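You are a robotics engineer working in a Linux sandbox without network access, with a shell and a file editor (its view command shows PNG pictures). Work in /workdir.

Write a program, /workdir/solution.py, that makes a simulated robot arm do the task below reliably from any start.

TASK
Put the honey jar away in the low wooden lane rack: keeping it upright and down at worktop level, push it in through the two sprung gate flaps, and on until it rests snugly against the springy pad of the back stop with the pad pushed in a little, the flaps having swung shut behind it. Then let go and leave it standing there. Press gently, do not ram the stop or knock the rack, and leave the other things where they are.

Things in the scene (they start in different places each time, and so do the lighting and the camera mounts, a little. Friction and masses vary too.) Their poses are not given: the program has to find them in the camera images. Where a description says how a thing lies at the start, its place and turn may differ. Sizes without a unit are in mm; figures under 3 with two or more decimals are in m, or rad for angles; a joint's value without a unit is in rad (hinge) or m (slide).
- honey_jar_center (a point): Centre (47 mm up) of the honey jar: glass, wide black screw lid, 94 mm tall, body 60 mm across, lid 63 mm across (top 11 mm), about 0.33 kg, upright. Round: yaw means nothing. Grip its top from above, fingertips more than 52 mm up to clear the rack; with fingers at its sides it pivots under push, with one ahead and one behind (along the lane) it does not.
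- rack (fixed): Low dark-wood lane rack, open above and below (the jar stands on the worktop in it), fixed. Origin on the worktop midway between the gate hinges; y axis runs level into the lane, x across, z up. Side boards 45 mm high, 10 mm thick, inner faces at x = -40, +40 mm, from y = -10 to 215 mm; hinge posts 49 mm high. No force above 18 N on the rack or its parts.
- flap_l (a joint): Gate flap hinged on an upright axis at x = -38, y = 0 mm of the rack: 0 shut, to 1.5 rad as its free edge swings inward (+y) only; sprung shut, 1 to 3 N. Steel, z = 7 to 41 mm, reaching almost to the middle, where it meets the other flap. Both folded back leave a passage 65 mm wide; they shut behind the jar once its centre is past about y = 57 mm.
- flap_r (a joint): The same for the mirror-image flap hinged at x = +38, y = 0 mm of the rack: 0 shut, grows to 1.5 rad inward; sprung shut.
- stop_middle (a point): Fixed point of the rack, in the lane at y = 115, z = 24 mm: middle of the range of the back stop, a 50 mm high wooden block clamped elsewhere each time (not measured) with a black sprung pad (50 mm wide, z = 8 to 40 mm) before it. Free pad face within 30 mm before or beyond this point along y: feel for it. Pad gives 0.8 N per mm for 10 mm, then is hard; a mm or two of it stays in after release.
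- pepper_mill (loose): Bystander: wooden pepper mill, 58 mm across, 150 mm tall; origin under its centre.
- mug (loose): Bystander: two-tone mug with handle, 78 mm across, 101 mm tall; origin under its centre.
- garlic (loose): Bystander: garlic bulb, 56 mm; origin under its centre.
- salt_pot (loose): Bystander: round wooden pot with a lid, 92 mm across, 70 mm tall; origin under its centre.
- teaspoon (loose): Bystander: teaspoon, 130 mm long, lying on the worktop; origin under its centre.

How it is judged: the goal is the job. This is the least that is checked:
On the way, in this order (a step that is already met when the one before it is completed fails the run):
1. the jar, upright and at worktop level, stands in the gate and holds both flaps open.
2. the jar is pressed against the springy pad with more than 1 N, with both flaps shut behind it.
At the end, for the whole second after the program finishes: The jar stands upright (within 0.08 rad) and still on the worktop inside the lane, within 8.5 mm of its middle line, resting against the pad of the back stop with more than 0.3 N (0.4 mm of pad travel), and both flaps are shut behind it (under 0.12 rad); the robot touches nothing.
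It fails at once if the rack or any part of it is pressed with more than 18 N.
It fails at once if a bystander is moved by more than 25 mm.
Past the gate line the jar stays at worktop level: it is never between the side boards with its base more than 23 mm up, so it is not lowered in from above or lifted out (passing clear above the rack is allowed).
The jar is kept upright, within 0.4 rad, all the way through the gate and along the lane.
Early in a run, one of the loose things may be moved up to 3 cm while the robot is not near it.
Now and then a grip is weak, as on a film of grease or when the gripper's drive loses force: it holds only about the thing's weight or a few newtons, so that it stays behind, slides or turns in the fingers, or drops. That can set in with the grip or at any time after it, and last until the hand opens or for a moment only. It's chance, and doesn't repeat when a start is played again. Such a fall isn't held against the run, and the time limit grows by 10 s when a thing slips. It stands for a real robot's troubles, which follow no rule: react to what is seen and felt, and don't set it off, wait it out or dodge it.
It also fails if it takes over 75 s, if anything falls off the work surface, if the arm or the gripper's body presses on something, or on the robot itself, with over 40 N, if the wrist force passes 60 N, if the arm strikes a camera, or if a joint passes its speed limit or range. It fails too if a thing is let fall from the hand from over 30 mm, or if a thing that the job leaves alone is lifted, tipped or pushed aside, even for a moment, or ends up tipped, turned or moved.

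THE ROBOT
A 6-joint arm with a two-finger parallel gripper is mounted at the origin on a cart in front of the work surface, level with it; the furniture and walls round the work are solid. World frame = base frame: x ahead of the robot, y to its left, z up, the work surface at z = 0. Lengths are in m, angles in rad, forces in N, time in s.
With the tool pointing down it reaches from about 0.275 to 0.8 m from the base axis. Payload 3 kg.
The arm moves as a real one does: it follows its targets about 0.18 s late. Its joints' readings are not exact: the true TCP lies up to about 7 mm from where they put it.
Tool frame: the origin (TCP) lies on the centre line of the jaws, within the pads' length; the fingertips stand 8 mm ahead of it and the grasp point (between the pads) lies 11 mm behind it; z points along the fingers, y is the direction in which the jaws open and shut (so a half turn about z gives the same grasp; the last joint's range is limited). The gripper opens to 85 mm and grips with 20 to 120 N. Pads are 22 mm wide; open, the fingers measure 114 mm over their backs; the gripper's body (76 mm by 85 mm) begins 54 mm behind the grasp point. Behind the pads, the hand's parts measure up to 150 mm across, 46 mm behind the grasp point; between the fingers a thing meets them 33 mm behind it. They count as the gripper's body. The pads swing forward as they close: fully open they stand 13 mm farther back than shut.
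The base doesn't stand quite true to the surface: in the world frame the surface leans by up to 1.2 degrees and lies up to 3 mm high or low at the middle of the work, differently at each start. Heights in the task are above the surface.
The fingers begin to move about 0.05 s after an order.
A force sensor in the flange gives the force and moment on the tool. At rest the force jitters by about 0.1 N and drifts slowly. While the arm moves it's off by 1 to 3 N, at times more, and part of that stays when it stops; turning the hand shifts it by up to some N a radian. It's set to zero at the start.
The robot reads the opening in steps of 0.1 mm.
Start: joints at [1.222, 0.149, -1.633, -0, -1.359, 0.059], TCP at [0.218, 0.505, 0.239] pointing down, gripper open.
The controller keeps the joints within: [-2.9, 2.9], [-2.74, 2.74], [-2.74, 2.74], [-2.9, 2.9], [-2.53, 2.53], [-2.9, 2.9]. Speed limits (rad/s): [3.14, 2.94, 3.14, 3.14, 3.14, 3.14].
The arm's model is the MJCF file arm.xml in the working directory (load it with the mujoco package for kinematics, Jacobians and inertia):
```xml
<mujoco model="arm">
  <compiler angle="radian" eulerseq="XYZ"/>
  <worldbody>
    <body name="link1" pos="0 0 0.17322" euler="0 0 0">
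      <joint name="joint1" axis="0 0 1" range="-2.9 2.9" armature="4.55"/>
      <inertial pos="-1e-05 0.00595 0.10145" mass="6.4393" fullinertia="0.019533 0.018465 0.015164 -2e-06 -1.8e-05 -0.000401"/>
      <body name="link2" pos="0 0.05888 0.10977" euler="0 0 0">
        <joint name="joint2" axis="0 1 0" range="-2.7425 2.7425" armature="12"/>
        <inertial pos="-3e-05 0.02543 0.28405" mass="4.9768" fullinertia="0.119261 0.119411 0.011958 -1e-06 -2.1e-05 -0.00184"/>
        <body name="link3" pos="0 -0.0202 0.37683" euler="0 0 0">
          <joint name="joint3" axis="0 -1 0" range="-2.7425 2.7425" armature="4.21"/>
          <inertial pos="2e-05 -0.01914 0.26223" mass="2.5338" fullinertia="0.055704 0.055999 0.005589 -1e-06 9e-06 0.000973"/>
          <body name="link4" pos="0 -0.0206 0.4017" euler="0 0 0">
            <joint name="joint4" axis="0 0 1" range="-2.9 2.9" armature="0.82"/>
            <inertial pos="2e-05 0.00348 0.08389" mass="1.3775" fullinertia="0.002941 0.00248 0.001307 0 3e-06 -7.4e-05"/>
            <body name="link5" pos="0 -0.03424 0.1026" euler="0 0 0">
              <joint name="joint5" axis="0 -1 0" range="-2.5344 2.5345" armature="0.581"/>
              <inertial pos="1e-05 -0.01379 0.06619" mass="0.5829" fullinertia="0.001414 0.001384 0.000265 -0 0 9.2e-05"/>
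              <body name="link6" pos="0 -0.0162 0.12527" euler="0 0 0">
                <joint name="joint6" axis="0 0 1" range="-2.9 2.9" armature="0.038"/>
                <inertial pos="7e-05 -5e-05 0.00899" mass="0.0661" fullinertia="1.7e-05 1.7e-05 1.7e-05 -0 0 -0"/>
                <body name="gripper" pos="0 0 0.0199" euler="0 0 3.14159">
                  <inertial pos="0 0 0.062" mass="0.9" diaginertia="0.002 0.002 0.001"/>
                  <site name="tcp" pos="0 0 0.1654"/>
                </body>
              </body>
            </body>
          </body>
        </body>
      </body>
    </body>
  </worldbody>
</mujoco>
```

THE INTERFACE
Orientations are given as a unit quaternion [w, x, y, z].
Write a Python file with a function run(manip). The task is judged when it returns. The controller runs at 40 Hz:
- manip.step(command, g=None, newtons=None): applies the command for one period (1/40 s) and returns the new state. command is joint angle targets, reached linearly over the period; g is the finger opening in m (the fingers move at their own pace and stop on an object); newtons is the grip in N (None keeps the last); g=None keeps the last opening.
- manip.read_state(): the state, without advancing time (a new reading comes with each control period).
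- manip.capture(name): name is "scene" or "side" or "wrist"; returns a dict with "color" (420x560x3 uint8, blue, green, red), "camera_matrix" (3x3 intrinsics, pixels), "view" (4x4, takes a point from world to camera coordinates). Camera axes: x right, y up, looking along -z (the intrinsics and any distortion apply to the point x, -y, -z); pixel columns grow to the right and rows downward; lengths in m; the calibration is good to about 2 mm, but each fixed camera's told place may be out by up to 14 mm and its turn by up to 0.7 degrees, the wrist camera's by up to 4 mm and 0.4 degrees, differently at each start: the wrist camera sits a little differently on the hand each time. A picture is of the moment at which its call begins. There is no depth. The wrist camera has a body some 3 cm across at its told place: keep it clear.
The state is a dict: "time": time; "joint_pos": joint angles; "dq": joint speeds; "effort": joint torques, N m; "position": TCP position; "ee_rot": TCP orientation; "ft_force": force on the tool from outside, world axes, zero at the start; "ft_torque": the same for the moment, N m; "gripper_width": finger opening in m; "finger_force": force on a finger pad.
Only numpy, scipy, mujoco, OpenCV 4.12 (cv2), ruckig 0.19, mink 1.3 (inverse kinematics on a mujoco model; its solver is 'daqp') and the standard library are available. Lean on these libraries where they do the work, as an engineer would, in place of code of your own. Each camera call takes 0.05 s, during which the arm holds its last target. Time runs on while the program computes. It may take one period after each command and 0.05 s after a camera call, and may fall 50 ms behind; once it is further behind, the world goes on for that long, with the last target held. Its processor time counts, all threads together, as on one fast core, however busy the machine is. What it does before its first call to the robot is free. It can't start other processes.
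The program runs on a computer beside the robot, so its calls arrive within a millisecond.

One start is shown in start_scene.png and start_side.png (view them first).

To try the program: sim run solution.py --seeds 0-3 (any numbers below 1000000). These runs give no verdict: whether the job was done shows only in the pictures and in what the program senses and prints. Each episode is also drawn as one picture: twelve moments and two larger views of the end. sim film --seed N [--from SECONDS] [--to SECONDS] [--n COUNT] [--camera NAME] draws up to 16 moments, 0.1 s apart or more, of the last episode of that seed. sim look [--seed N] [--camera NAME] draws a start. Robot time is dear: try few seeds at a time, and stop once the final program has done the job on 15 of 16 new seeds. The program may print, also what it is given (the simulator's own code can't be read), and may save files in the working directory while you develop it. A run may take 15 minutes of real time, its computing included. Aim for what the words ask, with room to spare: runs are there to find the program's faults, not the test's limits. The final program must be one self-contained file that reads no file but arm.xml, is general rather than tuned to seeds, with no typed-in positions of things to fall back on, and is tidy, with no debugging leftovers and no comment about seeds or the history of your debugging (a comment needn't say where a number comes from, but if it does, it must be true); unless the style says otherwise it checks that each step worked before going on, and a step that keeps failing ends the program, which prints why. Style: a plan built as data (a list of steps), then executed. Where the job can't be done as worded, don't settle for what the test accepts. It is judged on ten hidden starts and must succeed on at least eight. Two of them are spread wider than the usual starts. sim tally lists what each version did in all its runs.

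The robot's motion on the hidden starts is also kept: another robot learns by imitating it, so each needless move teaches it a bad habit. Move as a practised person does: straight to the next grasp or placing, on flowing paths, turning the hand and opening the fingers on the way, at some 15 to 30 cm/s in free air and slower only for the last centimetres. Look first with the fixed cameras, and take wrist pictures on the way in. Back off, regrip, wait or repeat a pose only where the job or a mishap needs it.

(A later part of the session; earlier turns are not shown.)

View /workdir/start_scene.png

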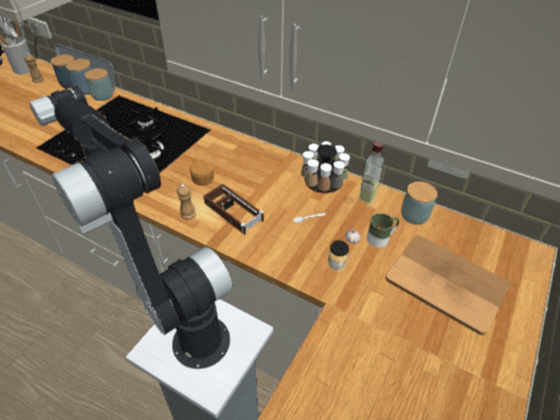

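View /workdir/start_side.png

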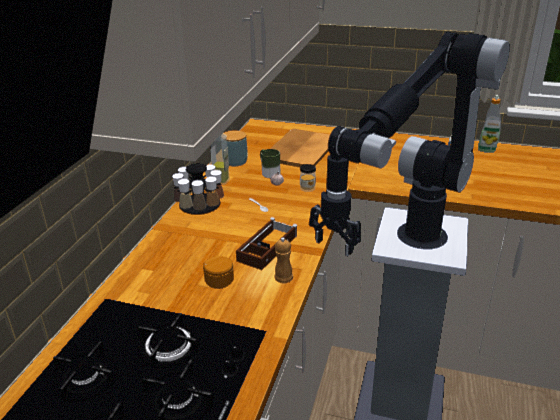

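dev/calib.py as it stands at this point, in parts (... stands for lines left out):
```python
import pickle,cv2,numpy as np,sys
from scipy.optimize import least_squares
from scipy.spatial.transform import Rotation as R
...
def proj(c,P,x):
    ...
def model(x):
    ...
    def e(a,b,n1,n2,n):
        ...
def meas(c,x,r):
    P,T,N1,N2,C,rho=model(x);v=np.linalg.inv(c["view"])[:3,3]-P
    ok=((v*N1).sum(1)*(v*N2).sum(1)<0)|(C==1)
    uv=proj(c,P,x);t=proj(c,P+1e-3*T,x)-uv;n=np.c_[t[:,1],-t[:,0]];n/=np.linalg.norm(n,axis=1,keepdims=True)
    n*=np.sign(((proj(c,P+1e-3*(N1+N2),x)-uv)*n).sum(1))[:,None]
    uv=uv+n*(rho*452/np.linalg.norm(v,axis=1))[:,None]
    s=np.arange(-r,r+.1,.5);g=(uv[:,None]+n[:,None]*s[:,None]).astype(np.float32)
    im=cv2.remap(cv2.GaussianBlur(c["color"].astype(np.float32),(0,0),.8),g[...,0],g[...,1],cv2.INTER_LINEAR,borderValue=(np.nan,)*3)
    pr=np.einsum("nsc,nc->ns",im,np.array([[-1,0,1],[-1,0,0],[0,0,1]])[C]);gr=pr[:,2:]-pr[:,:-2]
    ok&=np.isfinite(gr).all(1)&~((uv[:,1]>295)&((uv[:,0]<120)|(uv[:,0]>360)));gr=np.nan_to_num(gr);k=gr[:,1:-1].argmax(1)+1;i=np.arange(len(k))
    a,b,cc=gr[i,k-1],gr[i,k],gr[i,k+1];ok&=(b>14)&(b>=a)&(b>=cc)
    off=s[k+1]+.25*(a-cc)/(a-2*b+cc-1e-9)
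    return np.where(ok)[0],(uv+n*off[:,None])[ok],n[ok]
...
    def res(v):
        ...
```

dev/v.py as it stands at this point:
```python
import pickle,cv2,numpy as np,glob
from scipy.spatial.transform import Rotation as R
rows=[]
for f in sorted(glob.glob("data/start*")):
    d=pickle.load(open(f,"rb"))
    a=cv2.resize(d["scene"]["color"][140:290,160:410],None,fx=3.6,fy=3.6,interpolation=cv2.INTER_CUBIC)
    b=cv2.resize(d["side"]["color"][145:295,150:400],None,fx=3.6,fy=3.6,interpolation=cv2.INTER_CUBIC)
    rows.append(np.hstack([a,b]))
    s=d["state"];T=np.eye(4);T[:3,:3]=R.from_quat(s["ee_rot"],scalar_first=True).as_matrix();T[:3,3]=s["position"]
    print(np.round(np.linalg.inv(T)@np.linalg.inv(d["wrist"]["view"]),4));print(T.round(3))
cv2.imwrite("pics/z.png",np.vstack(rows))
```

```bash
cd /workdir; cat > solution.py <<'E'
"""Put the honey jar away in the lane rack.

A fixed camera gives rough places. The wrist camera refines them on the way in by fitting
the outlines of the rack and the lid. The jar is gripped with one finger ahead and one
behind, carried low, pushed through the gate just clear of the worktop and pressed on the
pad by feel. PLAN, at the end of the file, lists the steps. Units: m, rad, N, s.
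"""
from collections import Counter, deque
from dataclasses import dataclass
from typing import Callable

import cv2
import mink
import mujoco
import numpy as np
import ruckig
from scipy.interpolate import BSpline
from scipy.optimize import least_squares
from scipy.spatial.transform import Rotation

# Robot
PERIOD = 0.025
LAG = 0.18
REACH = (0.275, 0.8)
OPEN = 0.085
GRIP_FORCE = 60.0

# Jar
JAR_RADIUS, JAR_HEIGHT, JAR_WEIGHT = 0.030, 0.094, 3.2
LID_RADIUS, LID_DEPTH = 0.0314, 0.011

# Rack, in its own frame
BOARD_INNER, BOARD_OUTER, BOARD_HEIGHT = 0.040, 0.050, 0.045
BOARD_FRONT, BOARD_ROUNDING = -0.010, 0.003
END_INNER, END_OUTER = 0.211, 0.221
POST_X, POST_RADIUS, POST_HEIGHT = 0.045, 0.0076, 0.049
FLAP_TOP = 0.041
PAD_BOTTOM, PAD_TOP, PAD_STIFFNESS = 0.008, 0.040, 800.0
PAD_RANGE = (0.085, 0.145)
GATE_ENTRY = -0.042         # jar centre just short of the flaps
GATE_PASSED = 0.061         # jar centre by which the flaps are free to shut

# Heights above the worktop
GRASP_HEIGHT = 0.068        # TCP, jar standing
HOVER_HEIGHT = 0.130        # TCP, fingertips clear of the lid
TRAVEL_HEIGHT = 0.215       # TCP, clear of the tallest thing
CARRY_LIFT = 0.015          # jar base, so low that a slip leaves it standing
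CLEARING_LIFT = 0.120       # jar base, when there is no way round the other things
LANE_LIFT = 0.002           # jar base in the lane

# Speeds, forces and margins
TRAVEL_SPEED, CARRY_SPEED, CLOSE_SPEED, LANE_SPEED, PRESS_SPEED = 0.28, 0.20, 0.10, 0.06, 0.015
PRESS_DEPTH = 0.004
FORCE_LIMIT = 11.0
CLEARANCE = JAR_RADIUS + 0.015
PICTURE_INTERVAL = 0.35
TRIES = 4

UP = np.array([0.0, 0.0, 1.0])


class StepFailed(Exception):
    """A step did not have its intended effect."""


def require(condition, reason):
    if not condition:
        raise StepFailed(reason)


def rotation(vector):
    return cv2.Rodrigues(np.asarray(vector, float))[0]


def ring(count):
    angles = np.arange(count) * 2 * np.pi / count
    return np.c_[np.cos(angles), np.sin(angles), np.zeros(count)]


def box(xs, ys, zs):
    return np.array([(x, y, z) for x in xs for y in ys for z in zs])


def ramp(value, zero, one):
    return np.clip((value - zero) / (one - zero), 0, 1)


# ---------------------------------------------------------------------------------------
# Pictures and rough search


class Grid:
    """Square cells on a level plane; rows run along x and columns along y."""

    CELL = 0.004

    def __init__(self, centre, half_size):
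        self.corner = np.asarray(centre[:2], float) - half_size
        self.shape = tuple(int(n) for n in np.broadcast_to(half_size, 2) * 2 / self.CELL + 1)
        self.xy = self.corner + np.moveaxis(np.indices(self.shape), 0, -1) * self.CELL

    def lookup(self, values, points):
        index = np.round((points[:, :2] - self.corner) / self.CELL).astype(int)
        return values[tuple(np.clip(index, 0, np.array(self.shape) - 1).T)]

    def peak(self, score):
        index = np.unravel_index(score.argmax(), self.shape)
        return float(score[index]), self.xy[index]


WORKSPACE = Grid((0.52, 0.0), np.array([0.32, 0.64]))


class Picture:
    """A colour picture with its calibration; `twist` corrects the camera's told turn."""

    def __init__(self, shot):
        self.color = cv2.GaussianBlur(shot["color"].astype(np.float32), (0, 0), 0.8)
        self.matrix = shot["camera_matrix"]
        self.axes = shot["view"][:3, :3] * [[1], [-1], [-1]]
        self.eye = np.linalg.inv(shot["view"])[:3, 3]
        self.twist = np.zeros(3)
        self.usable = np.ones(self.color.shape[:2], np.uint8)
        blue, _, red = self.color[::6, ::6].reshape(-1, 3).T
        wood = (red - blue > 0.4 * red) & (red >= np.percentile(red, 70))
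        self.wood_red = float(np.median(red[wood])) if wood.any() else 255.0
        self.wood_tint = float(np.median(1 - blue[wood] / red[wood])) if wood.any() else 1.0

    def project(self, points, twist=None):
        turn = rotation(self.twist if twist is None else twist)
        pixels = (points - self.eye) @ (self.matrix @ turn @ self.axes).T
        return pixels[..., :2] / pixels[..., 2:]

    def ignore(self, points):
        """Leave out whatever the convex hull of these world points covers."""
        if ((points - self.eye) @ self.axes[2]).min() > 0.01:
            cv2.fillConvexPoly(self.usable, cv2.convexHull(self.project(points).astype(np.int32)), 0)

    def sample(self, pixels):
        """Colours at a 2-D array of pixels, and which of them are usable."""
        pixels = pixels.astype(np.float32)
        return (cv2.remap(self.color, pixels, None, cv2.INTER_LINEAR),
                cv2.remap(self.usable, pixels, None, cv2.INTER_NEAREST) > 0)

    def materials(self, points):
        """How much each of a 2-D array of world points looks like each material, 0 to 1."""
        color, seen = self.sample(self.project(points))
        blue, green, red = np.moveaxis(color / self.wood_red, -1, 0)
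        tint = (1 - blue / (red + 1e-3)) / self.wood_tint
        steel = ramp(blue - 0.6 * red, 0.03, 0.15)
        dark = ramp(red, 0.65, 0.40) * (1 - steel)
        return {"seen": seen, "steel": steel * seen, "dark": dark * seen,
                "black": dark * ramp(green - red, 0.035, 0.01) * seen,
                "wood": ramp(red, 0.45, 0.60) * ramp(tint, 0.55, 0.70) * seen}

    def layer(self, grid, height):
        return self.materials(np.dstack([grid.xy, np.full(grid.shape, height)]))


def mean_under(values, mask):
    return cv2.filter2D(values.astype(np.float32), -1, (mask / mask.sum()).astype(np.float32),
                        borderType=cv2.BORDER_CONSTANT)


def search_rack(picture, grid, yaws):
    """Best match (score, origin, yaw) of a dark frame with a steel gate standing on wood."""
    layers = [picture.layer(grid, z) for z in (0.008, 0.024, 0.040)]
    dark = np.min([layer["dark"] for layer in layers], axis=0)
    wood = np.max([layer["wood"] for layer in layers], axis=0)
    gate = np.max([layer["steel"] - layer["dark"] for layer in layers], axis=0)
    middle = (BOARD_FRONT + END_OUTER) / 2
    offsets = Grid((0, 0), 0.144).xy
    matches = []
    for yaw in yaws:
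        turn = rotation(yaw * UP)[:2, :2]
        x, y = np.moveaxis(offsets @ turn + (0, middle), -1, 0)
        beyond = np.maximum(abs(x) - BOARD_OUTER, abs(y - middle) - (END_OUTER - middle))
        boards = (beyond < 0) & ((abs(x) > BOARD_INNER) | (y > END_INNER))
        floor = (abs(beyond - 0.012) < 0.006) | ((abs(x) < 0.03) & (abs(y - 0.045) < 0.03))
        flaps = (abs(x) < BOARD_INNER) & (abs(y) < 0.004)
        score = (0.45 * mean_under(dark - wood, boards) + 0.35 * mean_under(wood, floor)
                 + 0.2 * mean_under(gate, flaps))
        best, place = grid.peak(score)
        matches.append((best, place - turn @ (0, middle), yaw))
    return max(matches, key=lambda match: match[0])


def search_lid(picture, grid, height):
    """Best match (score, place) of a black disc of the lid's size within the arm's reach."""
    layer = picture.layer(grid, height - 0.004)
    radius = np.linalg.norm(Grid((0, 0), 0.048).xy, axis=-1)
    score = (mean_under(layer["black"], radius < LID_RADIUS - 0.002)
             - mean_under(layer["dark"], abs(radius - LID_RADIUS - 0.010) < 0.005))
    distance = np.linalg.norm(grid.xy, axis=-1)
    return grid.peak(score * (distance > REACH[0]) * (distance < REACH[1]))


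# ---------------------------------------------------------------------------------------
# Fitting outlines


class Outline:
    """Points on a body's edges, each between two faces, with the colour step seen across it."""

    TO_WOOD, FROM_STEEL, FROM_BLACK = (-1, 0, 1), (-1, 0, 0), (0, 0, 1)
    BLUR_SHRINK = 0.45      # pixels by which an outline appears inside the true one

    def __init__(self, rows):
        point, self.tangent, self.face_a, self.face_b, self.rounding, self.step = (
            np.array(column, float) for column in zip(*rows))
        self.core = point - self.rounding[:, None] * (self.face_a + self.face_b)
        self.is_marking = (self.face_a == self.face_b).all(axis=1)

    def find(self, picture, turn, origin, twist, reach):
        """Search across the expected outline: point indices, pixels for them, outward normals."""
        points = self.core @ turn.T + origin
        face_a, face_b = self.face_a @ turn.T, self.face_b @ turn.T
        sight = picture.eye - points
        good = ((sight * face_a).sum(1) * (sight * face_b).sum(1) < 0) | self.is_marking
        pixels = picture.project(points, twist)
        along = picture.project(points + 1e-3 * self.tangent @ turn.T, twist) - pixels
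        normals = along[:, ::-1] * (1, -1) / np.linalg.norm(along, axis=1, keepdims=True)
        outward = picture.project(points + 1e-3 * (face_a + face_b), twist) - pixels
        normals *= np.sign((outward * normals).sum(1))[:, None]
        swell = self.rounding * picture.matrix[0, 0] / abs(sight @ picture.axes[2]) - self.BLUR_SHRINK
        offsets = np.arange(-reach - 1, reach + 1.1, 0.5)
        color, seen = picture.sample(pixels[:, None] + normals[:, None] * (swell[:, None] + offsets)[..., None])
        profile = np.einsum("nsc,nc->ns", color, self.step) / picture.wood_red
        slope = profile[:, 2:] - profile[:, :-2]
        best = slope[:, 1:-1].argmax(axis=1)
        before, top, after = (slope[np.arange(len(best)), best + i] for i in range(3))
        good &= seen.all(axis=1) & (top > 0.055) & (top >= before) & (top >= after)
        shift = offsets[best + 2] + 0.25 * (before - after) / (before - 2 * top + after - 1e-9)
        return np.flatnonzero(good), (pixels + normals * shift[:, None])[good], normals[good]

    def fit(self, picture, place, mean, covariance, reaches):
        """Update a Gaussian estimate, where place(values) is (turn, origin, camera twist).

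        Returns the new mean and covariance and the number of edge points that agree.
        """
        spread = np.linalg.cholesky(covariance)
        change = np.zeros(len(mean))
        for reach in reaches:
            index, pixels, normals = self.find(picture, *place(mean + spread @ change), reach)
            core, tolerance = self.core[index], reach / 4

            def misses(change):
                turn, origin, twist = place(mean + spread @ change)
                return ((picture.project(core @ turn.T + origin, twist) - pixels) * normals).sum(1)

            def residuals(change):
                miss = misses(change) / tolerance
                return np.r_[np.sign(miss) * np.sqrt(np.log1p(miss ** 2)), change]

            result = least_squares(residuals, change, method="lm", ftol=1e-3, x_scale=1.0)
            change = result.x
        covariance = spread @ np.linalg.inv(result.jac.T @ result.jac) @ spread.T
        return mean + spread @ change, covariance, int((abs(misses(change)) < 1.2).sum())


def rack_outline():
    rows = []

    def edge(start, end, face, count):
        vertical = UP if start[2] > 0 else -UP
        tangent = np.subtract(end, start) / np.linalg.norm(np.subtract(end, start))
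        rows.extend((point, tangent, face, vertical, BOARD_ROUNDING, Outline.TO_WOOD)
                    for point in np.linspace(start, end, count))

    for side in (-1, 1):
        outer, inner = side * BOARD_OUTER, side * BOARD_INNER
        for z in (0.0, BOARD_HEIGHT):
            edge((outer, 0.015, z), (outer, 0.205, z), (side, 0, 0), 20)
        edge((inner, 0.03, 0), (inner, 0.19, 0), (-side, 0, 0), 16)
        rows.extend(((side * POST_X, 0, POST_HEIGHT) + POST_RADIUS * out, np.cross(UP, out),
                     out, out, 0.0, Outline.FROM_STEEL) for out in ring(12))
    for z in (0.0, BOARD_HEIGHT):
        edge((-0.04, END_OUTER, z), (0.04, END_OUTER, z), (0, 1, 0), 10)
    edge((-0.025, END_INNER, 0), (0.025, END_INNER, 0), (0, -1, 0), 6)
    return Outline(rows)


def lid_outline():
    return Outline([(LID_RADIUS * out + z * UP, np.cross(UP, out), out, vertical, 0.001, Outline.FROM_BLACK)
                    for z, vertical in ((0.0, UP), (-LID_DEPTH, -UP)) for out in ring(60)])


RACK_OUTLINE, LID_OUTLINE = rack_outline(), lid_outline()


def jar_hull(lid, margin):
    rim = lid + (LID_RADIUS + margin) * ring(16)
    return np.r_[rim + margin * UP, rim - JAR_HEIGHT * UP]


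class Rack:
    """The rack's pose and the wrist camera's twist, estimated together picture by picture."""

    def __init__(self, origin, yaw):
        self.values = np.r_[origin, 0.0, yaw, np.zeros(5)]      # origin, yaw, lean, twist
        self.covariance = np.diag(np.r_[0.006, 0.006, 0.005, 0.04, 0.015, 0.015, [0.007] * 3] ** 2)
        self.last_eye = None
        self.pad_readings = []

    @staticmethod
    def place(values):
        return rotation((*values[4:6], 0)) @ rotation(values[3] * UP), values[:3], values[6:]

    yaw = property(lambda self: self.values[3])
    twist = property(lambda self: self.values[6:])
    axes = property(lambda self: self.place(self.values)[0])
    pad = property(lambda self: float(np.median(self.pad_readings)))
    is_fitted = property(lambda self: self.last_eye is not None)

    def to_world(self, points):
        return np.asarray(points) @ self.axes.T + self.values[:3]

    def to_rack(self, points):
        return (points - self.values[:3]) @ self.axes

    def hull(self, margin):
        half = BOARD_OUTER + margin
        return self.to_world(box((-half, half), (BOARD_FRONT - margin, END_OUTER + margin), (0, 0.055)))

    def acquire(self, picture):
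        """Make the first fit, from a wrist picture that shows most of the rack."""
        middle = self.to_world((0, END_OUTER / 2, 0))
        corners = self.to_world(box((-POST_X, POST_X), (0, END_INNER), (0,))).reshape(2, 2, 3)
        if picture.materials(corners)["seen"].sum() < 3:
            return
        score, origin, yaw = search_rack(picture, Grid(middle, 0.2), self.yaw + np.linspace(-0.09, 0.09, 7))
        if score > 0.5:
            guess = np.r_[origin, 0.0, yaw, self.values[4:]]
            values, covariance, agreeing = RACK_OUTLINE.fit(picture, self.place, guess, self.covariance, (12, 6, 3))
            if agreeing >= 50:
                self.values, self.covariance, self.last_eye = values, covariance, picture.eye

    def track(self, picture):
        """Refine the fit, allowing for the joints' reading errors to change as the arm travels."""
        drift = 0.0003 + 0.004 * np.linalg.norm(picture.eye - self.last_eye)
        covariance = self.covariance + np.diag(np.r_[[drift] * 3, np.zeros(6)] ** 2)
        values, covariance, agreeing = RACK_OUTLINE.fit(picture, self.place, self.values, covariance, (7, 3))
        if agreeing >= 16:
            self.values, self.covariance, self.last_eye = values, covariance, picture.eye

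    def read_pad(self, picture):
        """Note where the bare worktop in the lane ends at the pad, if the picture shows it."""
        y, x = np.meshgrid(np.arange(PAD_RANGE[0] - 0.02, PAD_RANGE[1] + 0.015, 0.00025),
                           np.linspace(-0.012, 0.012, 7))
        z = np.where(y > self.to_rack(picture.eye)[1], PAD_BOTTOM, PAD_TOP)
        color, seen = picture.sample(picture.project(self.to_world(np.dstack([x, y, z]))))
        red = np.median(color[..., 2], axis=0)
        first = np.argmax(red < 0.58 * np.median(red[:20]))
        if first > 20 and seen[:, :first + 8].all():
            self.pad_readings.append(y[0, first])

    def flaps_are_shut(self, picture):
        """Whether steel runs straight across the gate, from each hinge to the middle."""
        y, x = np.meshgrid(np.linspace(-0.003, 0.003, 13), np.r_[-0.022:-0.005:6j, 0.005:0.022:6j])
        look = picture.materials(self.to_world(np.dstack([x, y, np.full_like(x, FLAP_TOP)])))
        return (look["steel"].max(axis=1) > 0.5)[look["seen"].all(axis=1)].mean() > 0.8


def fit_lid(picture, rack, guess, spread, reaches):
    """Centre of the lid's top near `guess`, or None if its outline is not there."""
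    turn = rack.axes
    lid, _, agreeing = LID_OUTLINE.fit(picture, lambda values: (turn, values, picture.twist),
                                       guess, np.diag(np.square(spread)), reaches)
    return lid if agreeing >= 16 else None


def find_lid(picture, rack, near, half_size):
    """Centre of the standing jar's lid within `half_size` of `near`, or None."""
    height = rack.to_world((*rack.to_rack(near)[:2], JAR_HEIGHT))[2]
    score, place = search_lid(picture, Grid(near, half_size + 0.048), height)
    if score < 0.45:
        return None
    return fit_lid(picture, rack, np.r_[place, height], (0.004, 0.004, 0.004), (14, 7, 3))


# ---------------------------------------------------------------------------------------
# Moving


def curve(controls):
    """Points 1 mm apart on the B-spline of these control points, and their distances along it."""
    degree = min(3, len(controls) - 1)
    knots = np.r_[np.zeros(degree), np.linspace(0, 1, len(controls) - degree + 1), np.ones(degree)]
    points = BSpline(knots, np.array(controls, float), degree)(np.linspace(0, 1, 800))
    travelled = np.r_[0, np.cumsum(np.linalg.norm(np.diff(points, axis=0), axis=1) + 1e-9)]
    distances = np.linspace(0, travelled[-1], int(travelled[-1] / 0.001) + 3)
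    return np.c_[tuple(np.interp(distances, travelled, axis) for axis in points.T)], distances


class Path:
    """A smooth TCP path with the hand's yaw and a speed limit along it."""

    ACCELERATION = 0.5

    def __init__(self, controls, speed_at, yaws, turn_share=0.5):
        points, self.distances = curve(controls)
        self.length, spacing = self.distances[-1], self.distances[1]
        share = ramp(self.distances, 0, turn_share * self.length)
        self.poses = np.c_[points, yaws[0] + (yaws[1] - yaws[0]) * share ** 2 * (3 - 2 * share)]
        bend = np.linalg.norm(np.gradient(np.gradient(points, axis=0), axis=0), axis=1) / spacing ** 2
        speeds = np.minimum(speed_at(points), np.sqrt(self.ACCELERATION / np.clip(bend, 1e-3, 500)))
        room = 2 * self.ACCELERATION * self.distances
        self.speeds = np.sqrt(np.minimum.accumulate((speeds ** 2 + room)[::-1])[::-1] - room)

    def pose(self, distance):
        return np.array([np.interp(distance, self.distances, axis) for axis in self.poses.T])

    def speed(self, distance):
        return float(np.interp(distance, self.distances, self.speeds))

    def distance_of(self, point):
        return self.distances[np.linalg.norm(self.poses[:, :3] - point, axis=1).argmin()]


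class Arm:
    """Follows a path, hand down, as far as `goal` and shifted by `trim`; both may change on the way."""

    def __init__(self, manip):
        self.manip = manip
        self.kinematics = mink.Configuration(mujoco.MjModel.from_xml_path("arm.xml"))
        self.task = mink.FrameTask("tcp", "site", position_cost=1.0, orientation_cost=0.3)
        self.limits = [mink.ConfigurationLimit(self.kinematics.model)]
        self.generator, self.trajectory = ruckig.Ruckig(4), ruckig.Trajectory(4)
        self.motion = ruckig.InputParameter(4)      # distance along the path, then the trim
        self.motion.synchronization = ruckig.Synchronization.No
        self.state = manip.read_state()
        self.kinematics.update(self.state["joint_pos"])
        self.forces = deque([self.state["ft_force"]], maxlen=40)
        self.opening, self.speed_limit = OPEN, np.inf
        self.last_picture, self.owed = -np.inf, 0.0
        self.target = np.r_[self.position, np.arctan2(self.axes[1, 0], self.axes[0, 0])]
        self.follow([self.position], lambda points: CLOSE_SPEED)

    time = property(lambda self: self.state["time"])
    position = property(lambda self: self.state["position"])
    width = property(lambda self: self.state["gripper_width"])
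    axes = property(lambda self: Rotation.from_quat(self.state["ee_rot"], scalar_first=True).as_matrix())
    progress = property(lambda self: self.motion.current_position[0])
    picture_due = property(lambda self: self.time - self.last_picture >= PICTURE_INTERVAL)
    lag = property(lambda self: np.linalg.norm(self.target[:3] - self.position))

    @property
    def arrived(self):
        """Whether the commanded motion is over; the arm itself is still `lag` behind."""
        return np.allclose(self.motion.current_position, np.r_[self.goal, self.trim], atol=2e-4)

    def force(self, count=4):
        return np.mean(list(self.forces)[-count:], axis=0)

    def follow(self, controls, speed_at, yaw=None, turn_share=0.5):
        """Set out from the present target along the spline of these further control points."""
        yaws = self.target[3], self.target[3] if yaw is None else yaw
        self.path = Path([self.target[:3], *controls], speed_at, yaws, turn_share)
        self.goal, self.trim, self.speed_limit = self.path.length, np.zeros(3), np.inf
        self.motion.current_position = self.motion.current_velocity = [0.0] * 4
        self.motion.current_acceleration = [0.0] * 4
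        self.motion.max_acceleration, self.motion.max_jerk = [0.8, 0.5, 0.5, 0.5], [6.0, 4.0, 4.0, 4.0]

    def step(self, ahead=0.0):
        """Run one control period, also covering `ahead` seconds in which no command will come."""
        motion = self.motion
        speed = min(self.path.speed(self.progress + 0.06 * motion.current_velocity[0]), self.speed_limit)
        motion.max_velocity = [speed, 0.12, 0.12, 0.12]
        motion.target_position = np.r_[self.goal, self.trim].tolist()
        self.generator.calculate(motion, self.trajectory)
        motion.current_position, motion.current_velocity, motion.current_acceleration = (
            self.trajectory.at_time(PERIOD + self.owed + ahead))
        self.owed = ahead
        self.target = self.path.pose(self.progress) + np.r_[motion.current_position[1:], 0]
        hand = mink.SO3.from_rpy_radians(np.pi, 0.0, self.target[3])
        self.task.set_target(mink.SE3.from_rotation_and_translation(hand, self.target[:3]))
        for _ in range(2):
            velocity = mink.solve_ik(self.kinematics, [self.task], 1.0, "daqp", 1e-8, limits=self.limits)
            self.kinematics.integrate_inplace(velocity, 1.0)
        self.state = self.manip.step(self.kinematics.q, self.opening, GRIP_FORCE)
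        self.forces.append(self.state["ft_force"])

    def wait(self, seconds):
        for _ in range(round(seconds / PERIOD)):
            self.step()

    def halt(self):
        """Stop about where the arm really is, which is behind its target."""
        self.trim = np.array(self.motion.current_position[1:])
        self.goal = self.path.distance_of(self.position - self.trim) + 0.4 * LAG * self.motion.current_velocity[0]
        self.goal = min(self.goal, self.progress)
        self.motion.max_acceleration, self.motion.max_jerk = [2.0] * 4, [30.0] * 4
        while not self.arrived:
            self.step()
        self.wait(2 * LAG)

    def wrist_picture(self):
        """Take a picture without breaking stride, with the fingers masked out."""
        self.step(ahead=PERIOD)
        picture = Picture(self.manip.capture("wrist"))
        self.last_picture = self.time
        half = self.width / 2
        finger = np.r_[box((-0.016, 0.016), (half - 0.004, half + 0.018), (0.004,)),
                       box((-0.022, 0.022), (half - 0.004, half + 0.04), (-0.045,))]
        for side in (-1, 1):
            picture.ignore(finger * (1, side, 1) @ self.axes.T + self.position)
        return picture


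# ---------------------------------------------------------------------------------------
# The job


class Job:
    """What is known about the scene, and the steps that act on it."""

    def __init__(self, manip):
        self.manip = manip
        self.arm = Arm(manip)
        self.rack = None
        self.lid = None             # centre of the lid's top when last seen standing free
        self.lid_seen = False       # whether that was by the wrist camera
        self.held = None            # the same point in the tool frame, while gripped
        self.held_width = None
        self.empty_force = None     # force reading with an empty hand
        self.free_force = None      # force reading with the jar hanging free
        self.nudge = np.zeros(3)    # yielding to contact, in the rack's frame
        self.lane_origin = None
        self.pictures = deque(maxlen=10)

    # Sensing

    def look(self):
        """Take a wrist picture and bring the rack's pose up to date with it."""
        picture = self.arm.wrist_picture()
        if self.rack.is_fitted:
            self.rack.track(picture)
        else:
            self.rack.acquire(picture)
        picture.twist = self.rack.twist
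        return picture

    def spot_jar(self, picture):
        lid = find_lid(picture, self.rack, self.lid, 0.012 if self.lid_seen else 0.08)
        if lid is None and self.lid_seen:
            lid = find_lid(picture, self.rack, self.lid, 0.05)
        if lid is not None:
            self.lid, self.lid_seen = lid, True
        return lid is not None

    def held_lid(self):
        return self.arm.position + self.arm.axes @ self.held

    def held_base(self):
        """Centre of the gripped jar's base in the rack's frame."""
        return self.rack.to_rack(self.held_lid()) - JAR_HEIGHT * UP

    def hand_for(self, bases):
        """TCP positions that put the gripped jar's base at these points of the rack's frame."""
        return self.rack.to_world(np.asarray(bases) + JAR_HEIGHT * UP) - self.arm.axes @ self.held

    def contact(self, count=4):
        """Force on the gripped jar from outside, in the rack's frame."""
        return (self.arm.force(count) - self.free_force) @ self.rack.axes

    def watch_grip(self):
        """Run one period with the jar in hand; fail if it slips or is pressed too hard."""
        arm = self.arm
        if arm.picture_due:
            picture = self.look()
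            lid = fit_lid(picture, self.rack, self.held_lid(), (0.003, 0.003, 0.0003), (12, 6, 3))
            require(lid is not None and np.linalg.norm(lid - self.held_lid()) < 0.003,
                    "the jar has shifted in the fingers")
        else:
            arm.step()
        require(abs(arm.width - self.held_width) < 0.003, "the fingers have lost their hold")
        require(np.linalg.norm(self.contact(2)) < FORCE_LIMIT, "the jar meets too much resistance")

    def clearance_map(self):
        """Distance from each workspace cell to the nearest thing other than the jar."""
        blocked = np.zeros(WORKSPACE.shape, bool)
        for picture in self.pictures:
            picture.ignore(jar_hull(self.lid, 0.008))
            picture.ignore(self.rack.hull(0.008))
            layer = picture.layer(WORKSPACE, self.lid[2] - JAR_HEIGHT)
            blocked = np.where(layer["seen"], layer["wood"] < 0.5, blocked)
        blocked = cv2.morphologyEx(blocked.astype(np.uint8), cv2.MORPH_OPEN, np.ones((2, 2), np.uint8)) > 0
        x, y, _ = np.moveaxis(self.rack.to_rack(np.dstack([WORKSPACE.xy, np.zeros(WORKSPACE.shape)])), -1, 0)
        blocked |= ((abs(x) < BOARD_OUTER) & (y > BOARD_FRONT) & (y < END_OUTER)
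                    & ((abs(x) > BOARD_INNER) | (y > 0.01)))
        return cv2.distanceTransform((~blocked).astype(np.uint8), cv2.DIST_L2, 5) * Grid.CELL

    def route_to_gate(self, start):
        """Control points for the jar's base, in the rack's frame, from `start` to the gate."""
        x, y, _ = start
        if abs(x) < 0.012 and y > GATE_ENTRY:
            return [(x, y, LANE_LIFT), (0, y + 0.003, LANE_LIFT), (0, y + 0.006, LANE_LIFT)]
        clearance = self.clearance_map()
        entry = [(0, GATE_ENTRY + dy, LANE_LIFT) for dy in (-0.012, 0, 0.012)]
        span = np.hypot(x, y - GATE_ENTRY)
        lift = [(x, y, CARRY_LIFT * 0.7), (x, y, CARRY_LIFT)]
        wanted = min(CLEARANCE, WORKSPACE.lookup(clearance, self.lid[None])[0] - Grid.CELL)
        for swerve in (0, -0.02, 0.02, -0.04, 0.04, -0.07, 0.07, -0.1, 0.1):
            for run_in in (0.3, 0.1):
                turn_in = np.array([0, GATE_ENTRY - 0.015 - run_in * span])
                across = np.array([turn_in[1] - y, x]) / np.linalg.norm(turn_in - (x, y))
                midway = (turn_in + (x, y)) / 2 + swerve * across
                route = [*lift, (*midway, CARRY_LIFT), (*turn_in, CARRY_LIFT), *entry]
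                points = curve([start, *route])[0]
                points = self.rack.to_world(points[points[:, 1] < max(GATE_ENTRY, y) - 0.005])
                if WORKSPACE.lookup(clearance, points).min(initial=np.inf) >= max(wanted, JAR_RADIUS + 0.004):
                    return route
        over = [(x, y, 0.8 * CLEARING_LIFT), (x, y, CLEARING_LIFT + 0.02),
                (0, GATE_ENTRY - 0.012, CLEARING_LIFT + 0.02), (0, GATE_ENTRY - 0.012, 0.8 * CLEARING_LIFT),
                (0, GATE_ENTRY - 0.012, CARRY_LIFT)]
        return [*lift, *over, *entry]

    # Steps

    def survey(self):
        """Find the rack and the jar roughly with the fixed cameras."""
        self.lid, self.lid_seen = None, False
        for camera in ("scene", "side"):
            picture = Picture(self.manip.capture(camera))
            if self.rack is None:
                score, origin, yaw = search_rack(picture, WORKSPACE, np.radians(np.arange(-180, 180, 6)))
                if score > 0.5:
                    self.rack = Rack(origin, yaw)
            if self.lid is None:
                score, place = search_lid(picture, WORKSPACE, JAR_HEIGHT)
                if score > 0.55:
                    self.lid = np.r_[place, JAR_HEIGHT]
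            if self.rack is not None and self.lid is not None:
                break
        require(self.rack is not None, "the rack is not in sight")
        require(self.lid is not None, "no upright jar is in sight")

    def reach(self):
        """Swing over the rack and down round the jar, steering by wrist pictures."""
        arm, rack = self.arm, self.rack
        grasp = self.lid + (GRASP_HEIGHT - JAR_HEIGHT) * UP
        controls = [(*grasp[:2], HOVER_HEIGHT), (*grasp[:2], HOVER_HEIGHT - 0.03), grasp]
        if not (rack.is_fitted and rack.pad_readings):
            over_rack = [(*rack.to_world((0, y, 0))[:2], TRAVEL_HEIGHT) for y in (END_OUTER + 0.06, 0.06)]
            controls = [*over_rack, (*grasp[:2], TRAVEL_HEIGHT - 0.02), *controls]
        outward = rack.axes[:2, 0] @ grasp[:2] > 0      # keeps the camera on the far side of the hand
        yaw = (rack.yaw + (np.pi if outward else 0)) % (2 * np.pi) - np.pi
        arm.opening = OPEN
        arm.follow(controls, lambda points: np.interp(points[:, 2], (GRASP_HEIGHT + 0.03, HOVER_HEIGHT + 0.05),
                                                      (CLOSE_SPEED, TRAVEL_SPEED)), yaw, 0.4)
        hover = arm.path.distance_of(np.r_[grasp[:2], HOVER_HEIGHT])
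        self.lid_seen, waited, still = False, 0, None
        while not (arm.arrived and arm.goal > hover and arm.lag < 0.003):
            if arm.picture_due and arm.position[2] > HOVER_HEIGHT - 0.03 and arm.progress > 0.15 * hover:
                picture = self.look()
                if rack.is_fitted:
                    self.pictures.append(picture)
                    if arm.position[2] > HOVER_HEIGHT + 0.03:
                        rack.read_pad(picture)
                    if np.linalg.norm(self.lid[:2] - arm.position[:2]) < 0.14:
                        self.spot_jar(picture)
            else:
                arm.step()
            if self.lid_seen:
                arm.trim = self.lid + (GRASP_HEIGHT - JAR_HEIGHT) * UP - grasp
            lined_up = np.linalg.norm(arm.trim - arm.motion.current_position[1:]) < 0.006
            arm.goal = arm.path.length if self.lid_seen and (lined_up or arm.goal > hover) else hover
            waited += arm.arrived and not self.lid_seen
            require(waited < 30, "the wrist camera does not find the " + ("jar" if rack.is_fitted else "rack"))
            if arm.progress < hover or still is None:
                still = arm.force(12)
            require(np.linalg.norm(arm.force(2) - still) < FORCE_LIMIT, "the hand has met something")

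    def grip(self):
        arm = self.arm
        arm.wait(0.05)
        self.empty_force = arm.force()
        arm.opening = 0.0
        self.held = arm.axes.T @ (self.lid - arm.position)
        widths = deque(maxlen=4)
        deadline = arm.time + 1.5
        while arm.time < deadline and not (len(widths) == 4 and np.ptp(widths) < 0.0003 and arm.width < OPEN - 0.005):
            arm.step()
            widths.append(arm.width)
        require(abs(arm.width - 2 * LID_RADIUS) < 0.006, "the fingers did not close on the lid")
        lid = fit_lid(self.look(), self.rack, self.lid, (0.002, 0.004, 0.0003), (20, 8, 3))
        require(lid is not None, "the lid is not between the fingers")
        self.held, self.held_width = arm.axes.T @ (lid - arm.position), arm.width
        self.free_force = self.empty_force - JAR_WEIGHT * UP

    def steer(self):
        """Keep the jar on the lane's middle line as the rack's pose is refined."""
        y = max(self.held_base()[1], GATE_ENTRY)
        self.arm.trim = self.hand_for(self.nudge + (0, y, 0)) - self.lane_origin - y * self.lane_direction

    def carry(self):
        """Lift the jar a little and bring it to the gate, still moving on into the lane."""
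        arm, rack = self.arm, self.rack
        start = self.held_base()
        route = [*self.route_to_gate(start), (0, PAD_RANGE[1] - JAR_RADIUS + 0.012, LANE_LIFT)]

        def speed_at(points):
            x, y, z = (rack.to_rack(points - self.hand_for((0, 0, 0)) + rack.to_world((0, 0, 0)))).T
            to_gate = np.hypot(x, np.minimum(y - GATE_ENTRY, 0))
            return np.interp(to_gate, (0.01, 0.06), (LANE_SPEED, CARRY_SPEED))

        arm.follow(self.hand_for(route), speed_at)
        self.nudge = np.zeros(3)
        self.lane_origin, self.lane_direction = self.hand_for((0, 0, 0)), rack.axes[:, 1]
        while True:
            x, y, z = self.held_base()
            if y > GATE_ENTRY and abs(x) < 0.012:
                break
            self.watch_grip()
            self.steer()
            if z > 0.007:
                require(self.contact(6)[2] < 0.75 * JAR_WEIGHT, "the jar's weight is gone from the hand")
        require(y > 0 or abs(x) < 0.006, "the jar is not lined up with the gate")

    def advance(self, goal):
        """Run one period along the lane toward jar position `goal`, yielding to side and floor."""
        arm = self.arm
        arm.goal = min(arm.path.length, arm.path.length - (PAD_RANGE[1] - JAR_RADIUS + 0.012 - goal))
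        self.watch_grip()
        side, _, up = self.contact()
        self.nudge[0] += 0.002 * PERIOD * (side - np.clip(side, -2.5, 2.5))
        self.nudge[2] += 0.002 * PERIOD * max(up - JAR_WEIGHT - 1, 0)
        self.nudge = np.clip(self.nudge, -0.005, 0.005)
        self.steer()

    def push(self):
        """Go through the gate to just short of the pad."""
        touch = self.rack.pad - JAR_RADIUS
        while self.held_base()[1] < touch - 0.018:
            self.advance(touch + PRESS_DEPTH)

    def press(self):
        """Feel for the pad and press it in a little, far enough for the flaps to shut."""
        arm = self.arm
        touch = self.rack.pad - JAR_RADIUS
        arm.speed_limit = PRESS_SPEED
        steady, deadline = 0, arm.time + 6
        while steady < 10:
            self.advance(max(touch + PRESS_DEPTH, GATE_PASSED))
            y, pressure = self.held_base()[1], -self.contact(6)[1]
            steady = steady + 1 if arm.arrived and arm.lag < 0.001 else 0
            if steady > 4 and pressure < 0.6 * PRESS_DEPTH * PAD_STIFFNESS:
                touch = y - max(pressure, 0) / PAD_STIFFNESS
            require(arm.time < deadline, "the pad cannot be felt")

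    def let_go(self):
        """Stand the jar on the worktop and open slowly, so that the pad does not flick it back."""
        arm = self.arm
        hanging = arm.force(8)[2]
        arm.follow([arm.target[:3] - 0.006 * UP], lambda points: 0.006)
        while not arm.arrived and arm.force(2)[2] - hanging < 1.2:
            arm.step()
        arm.follow([arm.position], lambda points: 0.02)
        self.lid = self.held_lid()
        for opening in np.linspace(arm.width - 0.001, arm.width + 0.008, 24):
            arm.opening = opening
            arm.step()
        arm.opening, self.held = OPEN, None
        arm.wait(0.15)
        require(arm.width > 2 * LID_RADIUS + 0.005, "the fingers did not open")

    def withdraw(self):
        """Rise clear and see that the jar stands at the pad behind the shut flaps."""
        arm = self.arm
        arm.follow([(*arm.target[:2], TRAVEL_HEIGHT - 0.03)], lambda points: CARRY_SPEED)
        while not arm.arrived:
            arm.step()
        picture = self.look()
        require(self.spot_jar(picture), "the jar is not standing in the lane")
        x, y, z = self.rack.to_rack(self.lid)
        print(f"jar {1e3 * x:.1f} mm off the middle line, pad in by {1e3 * (y + JAR_RADIUS - self.rack.pad):.1f} mm")
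        require(abs(x) < 0.007, "the jar is off the middle line")
        require(y + JAR_RADIUS > self.rack.pad - 0.001, "the jar is not against the pad")
        require(self.rack.flaps_are_shut(picture), "the flaps have not shut")


@dataclass(frozen=True)
class Step:
    name: str
    act: Callable[[Job], None]


PLAN = [Step(f.__name__, f) for f in (Job.survey, Job.reach, Job.grip, Job.carry, Job.push, Job.press, Job.let_go, Job.withdraw)]


def run(manip):
    job = Job(manip)
    for step in PLAN:
        try:
            step.act(job)
        except StepFailed as e:
            print(step.name, e)
            job.arm.halt()
            return
E
cat > dev/coarse.py <<'E'
import sys,pickle,glob,cv2,numpy as np,time,re
sys.path.insert(0,"/workdir");import solution as S
ref=pickle.load(open("data/start_14662.pkl","rb"))
sift=cv2.SIFT_create(3000,contrastThreshold=.015)
def calib(im,cam):
    c=ref[cam];T=np.linalg.inv(c["view"]);K=c["camera_matrix"]
    k1,d1=sift.detectAndCompute(c["color"],None);k2,d2=sift.detectAndCompute(im,None)
    ms=[a for a,b in cv2.BFMatcher().knnMatch(d1,d2,k=2) if a.distance<.85*b.distance]
    u=np.array([k1[m.queryIdx].pt for m in ms]);v=np.array([k2[m.trainIdx].pt for m in ms])
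    d=(np.c_[u,np.ones(len(u))]@np.linalg.inv(K).T*[1,-1,-1])@T[:3,:3].T;P=T[:3,3]-d*(T[2,3]/d[:,2:])
    ok=(P[:,0]<.92)&((P[:,0]>.32)|(P[:,1]<-.3))&(np.linalg.norm(u-v,axis=1)<40)
    V=np.diag([1,-1,-1])@c["view"][:3];r=cv2.Rodrigues(V[:,:3])[0];t=V[:,3].copy()
    _,r,t,inl=cv2.solvePnPRansac(P[ok],v[ok],K,None,r,t.reshape(3,1),True,500,1.5)
    W=np.eye(4);W[:3]=np.diag([1,-1,-1])@np.c_[cv2.Rodrigues(r)[0],t];return dict(color=im,camera_matrix=K,view=W)
cam=sys.argv[1];out=[]
for f in sys.argv[2:]:
    im=cv2.imread(f);p=S.Picture(calib(im,cam));t=time.process_time()
    sc,o,yaw=S.search_rack(p,S.WORKSPACE,np.radians(np.arange(-180,180,6)));t=time.process_time()-t
    fl=S.search_rack(p,S.WORKSPACE,yaw+np.radians(np.arange(30,331,6)))[0]
    ls,l=S.search_lid(p,S.WORKSPACE,.094)
    r=S.Rack(o,yaw)
    for q in p.project(r.to_world(S.box((-.045,.045),(0,.216),(.045,)))): cv2.circle(im,tuple(np.round(q).astype(int)),1,(0,255,0),-1)
    cv2.circle(im,tuple(np.round(p.project(r.to_world((0,0,.04)))).astype(int)),2,(255,0,0),-1)
    cv2.circle(im,tuple(np.round(p.project(np.r_[l,.094])).astype(int)),2,(0,0,255),-1)
    p.ignore(S.jar_hull(np.r_[l,.094],.005));l2=S.search_lid(p,S.WORKSPACE,.094)
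    print(f[-7:],"rack %.2f (%.2f)"%(sc,fl),o.round(3),round(np.degrees(yaw)),"lid %.2f (%.2f)"%(ls,l2[0]),l.round(3),l2[1].round(2),"in rack",r.to_rack(np.r_[l,0])[:2].round(3),"t %.2f"%t)
    out.append(im[130:300,140:440])
while len(out)%6:out.append(out[0]*0)
cv2.imwrite("pics/z.png",np.vstack([np.hstack(out[i:i+6]) for i in range(0,len(out),6)]))
E
for s in $(seq 20 45); do sim look --seed $s >/dev/null; done; python dev/coarse.py scene $(for i in $(seq 5 46); do echo pics/look_$i.png; done)
```

View /workdir/pics/z.png

```text
k_5.png rack 0.46 (0.36) [0.502 0.113] -12 lid 0.97 (0.70) [ 0.436 -0.268] [ 0.66 -0.29] in rack [ 0.015 -0.386] t 0.48
k_6.png rack 0.59 (0.32) [0.473 0.135] -6 lid 0.68 (0.47) [ 0.368 -0.308] [0.41 0.2 ] in rack [-0.058 -0.452] t 0.45
k_7.png rack 0.55 (0.36) [0.477 0.107] -6 lid 0.96 (0.61) [ 0.472 -0.108] [ 0.72 -0.24] in rack [ 0.018 -0.214] t 0.43
k_8.png rack 0.45 (0.36) [0.489 0.075] -6 lid 0.94 (0.71) [ 0.412 -0.368] [ 0.63 -0.27] in rack [-0.03  -0.449] t 0.47
k_9.png rack 0.50 (0.38) [0.463 0.143] 6 lid 0.93 (0.68) [ 0.432 -0.208] [ 0.63 -0.28] in rack [-0.068 -0.346] t 0.44
_10.png rack 0.64 (0.36) [ 0.511 -0.045] 6 lid 0.71 (0.56) [ 0.416 -0.296] [0.51 0.37] in rack [-0.121 -0.24 ] t 0.43
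_11.png rack 0.41 (0.34) [ 0.478 -0.011] -12 lid 0.94 (0.63) [ 0.392 -0.184] [ 0.7  -0.24] in rack [-0.048 -0.187] t 0.43
_12.png rack 0.52 (0.36) [0.446 0.129] -12 lid 0.76 (0.51) [ 0.416 -0.228] [0.43 0.2 ] in rack [ 0.045 -0.355] t 0.42
_13.png rack 0.38 (0.36) [0.442 0.125] -12 lid 0.72 (0.66) [ 0.384 -0.3  ] [ 0.62 -0.31] in rack [ 0.032 -0.428] t 0.41
_14.png rack 0.57 (0.31) [ 0.485 -0.021] -6 lid 0.75 (0.43) [ 0.448 -0.332] [0.42 0.05] in rack [-0.004 -0.313] t 0.41
_15.png rack 0.35 (0.34) [0.467 0.035] 6 lid 0.92 (0.60) [ 0.468 -0.212] [ 0.66 -0.3 ] in rack [-0.025 -0.246] t 0.42
_16.png rack 0.59 (0.33) [0.482 0.013] -12 lid 0.71 (0.46) [ 0.448 -0.252] [0.43 0.12] in rack [ 0.022 -0.266] t 0.42
_17.png rack 0.56 (0.35) [ 0.497 -0.041] -6 lid 0.68 (0.64) [ 0.42  -0.272] [0.49 0.3 ] in rack [-0.052 -0.238] t 0.43
_18.png rack 0.54 (0.31) [0.497 0.051] -6 lid 0.72 (0.44) [ 0.48  -0.224] [0.48 0.13] in rack [ 0.012 -0.275] t 0.44
_19.png rack 0.48 (0.36) [0.482 0.033] -12 lid 0.96 (0.69) [ 0.416 -0.196] [ 0.68 -0.28] in rack [-0.017 -0.238] t 0.45
_20.png rack 0.57 (0.30) [0.482 0.077] -12 lid 0.75 (0.49) [ 0.476 -0.16 ] [0.43 0.16] in rack [ 0.043 -0.233] t 0.45
_21.png rack 0.54 (0.32) [ 0.472 -0.038] 0 lid 0.67 (0.42) [ 0.46  -0.268] [ 0.37 -0.02] in rack [-0.012 -0.23 ] t 0.45
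_22.png rack 0.60 (0.34) [0.442 0.145] -12 lid 0.74 (0.49) [ 0.504 -0.292] [0.4  0.24] in rack [ 0.151 -0.414] t 0.45
_23.png rack 0.37 (0.36) [0.229 0.598] -78 lid 0.93 (0.70) [ 0.448 -0.28 ] [ 0.65 -0.3 ] in rack [0.904 0.032] t 0.45
_24.png rack 0.49 (0.37) [0.454 0.153] -12 lid 0.96 (0.70) [ 0.42  -0.384] [ 0.65 -0.3 ] in rack [ 0.078 -0.532] t 0.55
_25.png rack 0.63 (0.35) [ 0.464 -0.045] 0 lid 0.71 (0.61) [ 0.508 -0.264] [0.52 0.35] in rack [ 0.044 -0.219] t 0.46
_26.png rack 0.55 (0.33) [ 0.469 -0.045] -6 lid 0.71 (0.44) [ 0.432 -0.268] [0.4  0.03] in rack [-0.013 -0.226] t 0.44
_27.png rack 0.60 (0.33) [0.531 0.051] 6 lid 0.71 (0.46) [ 0.496 -0.136] [0.42 0.06] in rack [-0.054 -0.182] t 0.44
_28.png rack 0.56 (0.35) [0.465 0.111] -6 lid 0.68 (0.62) [ 0.4  -0.42] [0.54 0.31] in rack [-0.009 -0.535] t 0.44
_29.png rack 0.43 (0.36) [0.502 0.045] -12 lid 0.95 (0.70) [ 0.428 -0.084] [ 0.65 -0.26] in rack [-0.046 -0.141] t 0.44
_30.png rack 0.58 (0.35) [0.485 0.115] -6 lid 0.74 (0.46) [ 0.424 -0.156] [0.42 0.19] in rack [-0.032 -0.276] t 0.42
_31.png rack 0.52 (0.29) [0.524 0.143] 0 lid 0.67 (0.46) [ 0.428 -0.372] [0.55 0.56] in rack [-0.096 -0.514] t 0.43
_32.png rack 0.43 (0.40) [0.52  0.014] 0 lid 0.96 (0.68) [ 0.44  -0.272] [ 0.65 -0.28] in rack [-0.08  -0.287] t 0.43
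_33.png rack 0.59 (0.31) [ 0.481 -0.017] -6 lid 0.71 (0.46) [ 0.476 -0.22 ] [0.54 0.3 ] in rack [ 0.016 -0.202] t 0.42
_34.png rack 0.37 (0.32) [0.445 0.123] -6 lid 0.94 (0.68) [ 0.448 -0.156] [ 0.62 -0.32] in rack [ 0.032 -0.277] t 0.42
_35.png rack 0.44 (0.32) [0.452 0.171] 0 lid 0.94 (0.74) [ 0.428 -0.212] [ 0.64 -0.28] in rack [-0.024 -0.383] t 0.43
_36.png rack 0.61 (0.36) [0.49  0.045] 12 lid 0.73 (0.53) [ 0.4   -0.352] [0.5 0.3] in rack [-0.17  -0.369] t 0.42
_37.png rack 0.45 (0.30) [0.465 0.127] -6 lid 0.67 (0.41) [ 0.38  -0.328] [0.45 0.3 ] in rack [-0.037 -0.461] t 0.42
_38.png rack 0.37 (0.34) [0.224 0.591] -72 lid 0.93 (0.70) [ 0.392 -0.272] [ 0.61 -0.32] in rack [ 0.873 -0.107] t 0.41
_39.png rack 0.54 (0.39) [ 0.528 -0.014] 0 lid 0.70 (0.50) [ 0.484 -0.204] [ 0.75 -0.2 ] in rack [-0.044 -0.19 ] t 0.42
_40.png rack 0.37 (0.31) [0.501 0.079] -6 lid 0.94 (0.64) [ 0.468 -0.248] [ 0.64 -0.26] in rack [ 0.001 -0.329] t 0.41
_41.png rack 0.54 (0.31) [0.466 0.157] -12 lid 0.73 (0.49) [ 0.428 -0.312] [0.46 0.25] in rack [ 0.06  -0.466] t 0.42
_42.png rack 0.66 (0.37) [0.523 0.107] 6 lid 0.76 (0.73) [ 0.46  -0.192] [ 0.65 -0.33] in rack [-0.094 -0.291] t 0.42
_43.png rack 0.54 (0.34) [ 0.483 -0.037] 6 lid 0.75 (0.43) [ 0.488 -0.28 ] [0.52 0.36] in rack [-0.02  -0.242] t 0.42
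_44.png rack 0.35 (0.33) [0.22  0.597] -66 lid 0.94 (0.70) [ 0.38  -0.228] [ 0.66 -0.28] in rack [ 0.819 -0.189] t 0.43
_45.png rack 0.54 (0.36) [ 0.458 -0.083] 12 lid 0.71 (0.51) [ 0.416 -0.192] [0.52 0.34] in rack [-0.064 -0.098] t 0.44
_46.png rack 0.59 (0.34) [0.527 0.083] 6 lid 0.77 (0.46) [ 0.472 -0.272] [0.48 0.25] in rack [-0.092 -0.347] t 0.43
```

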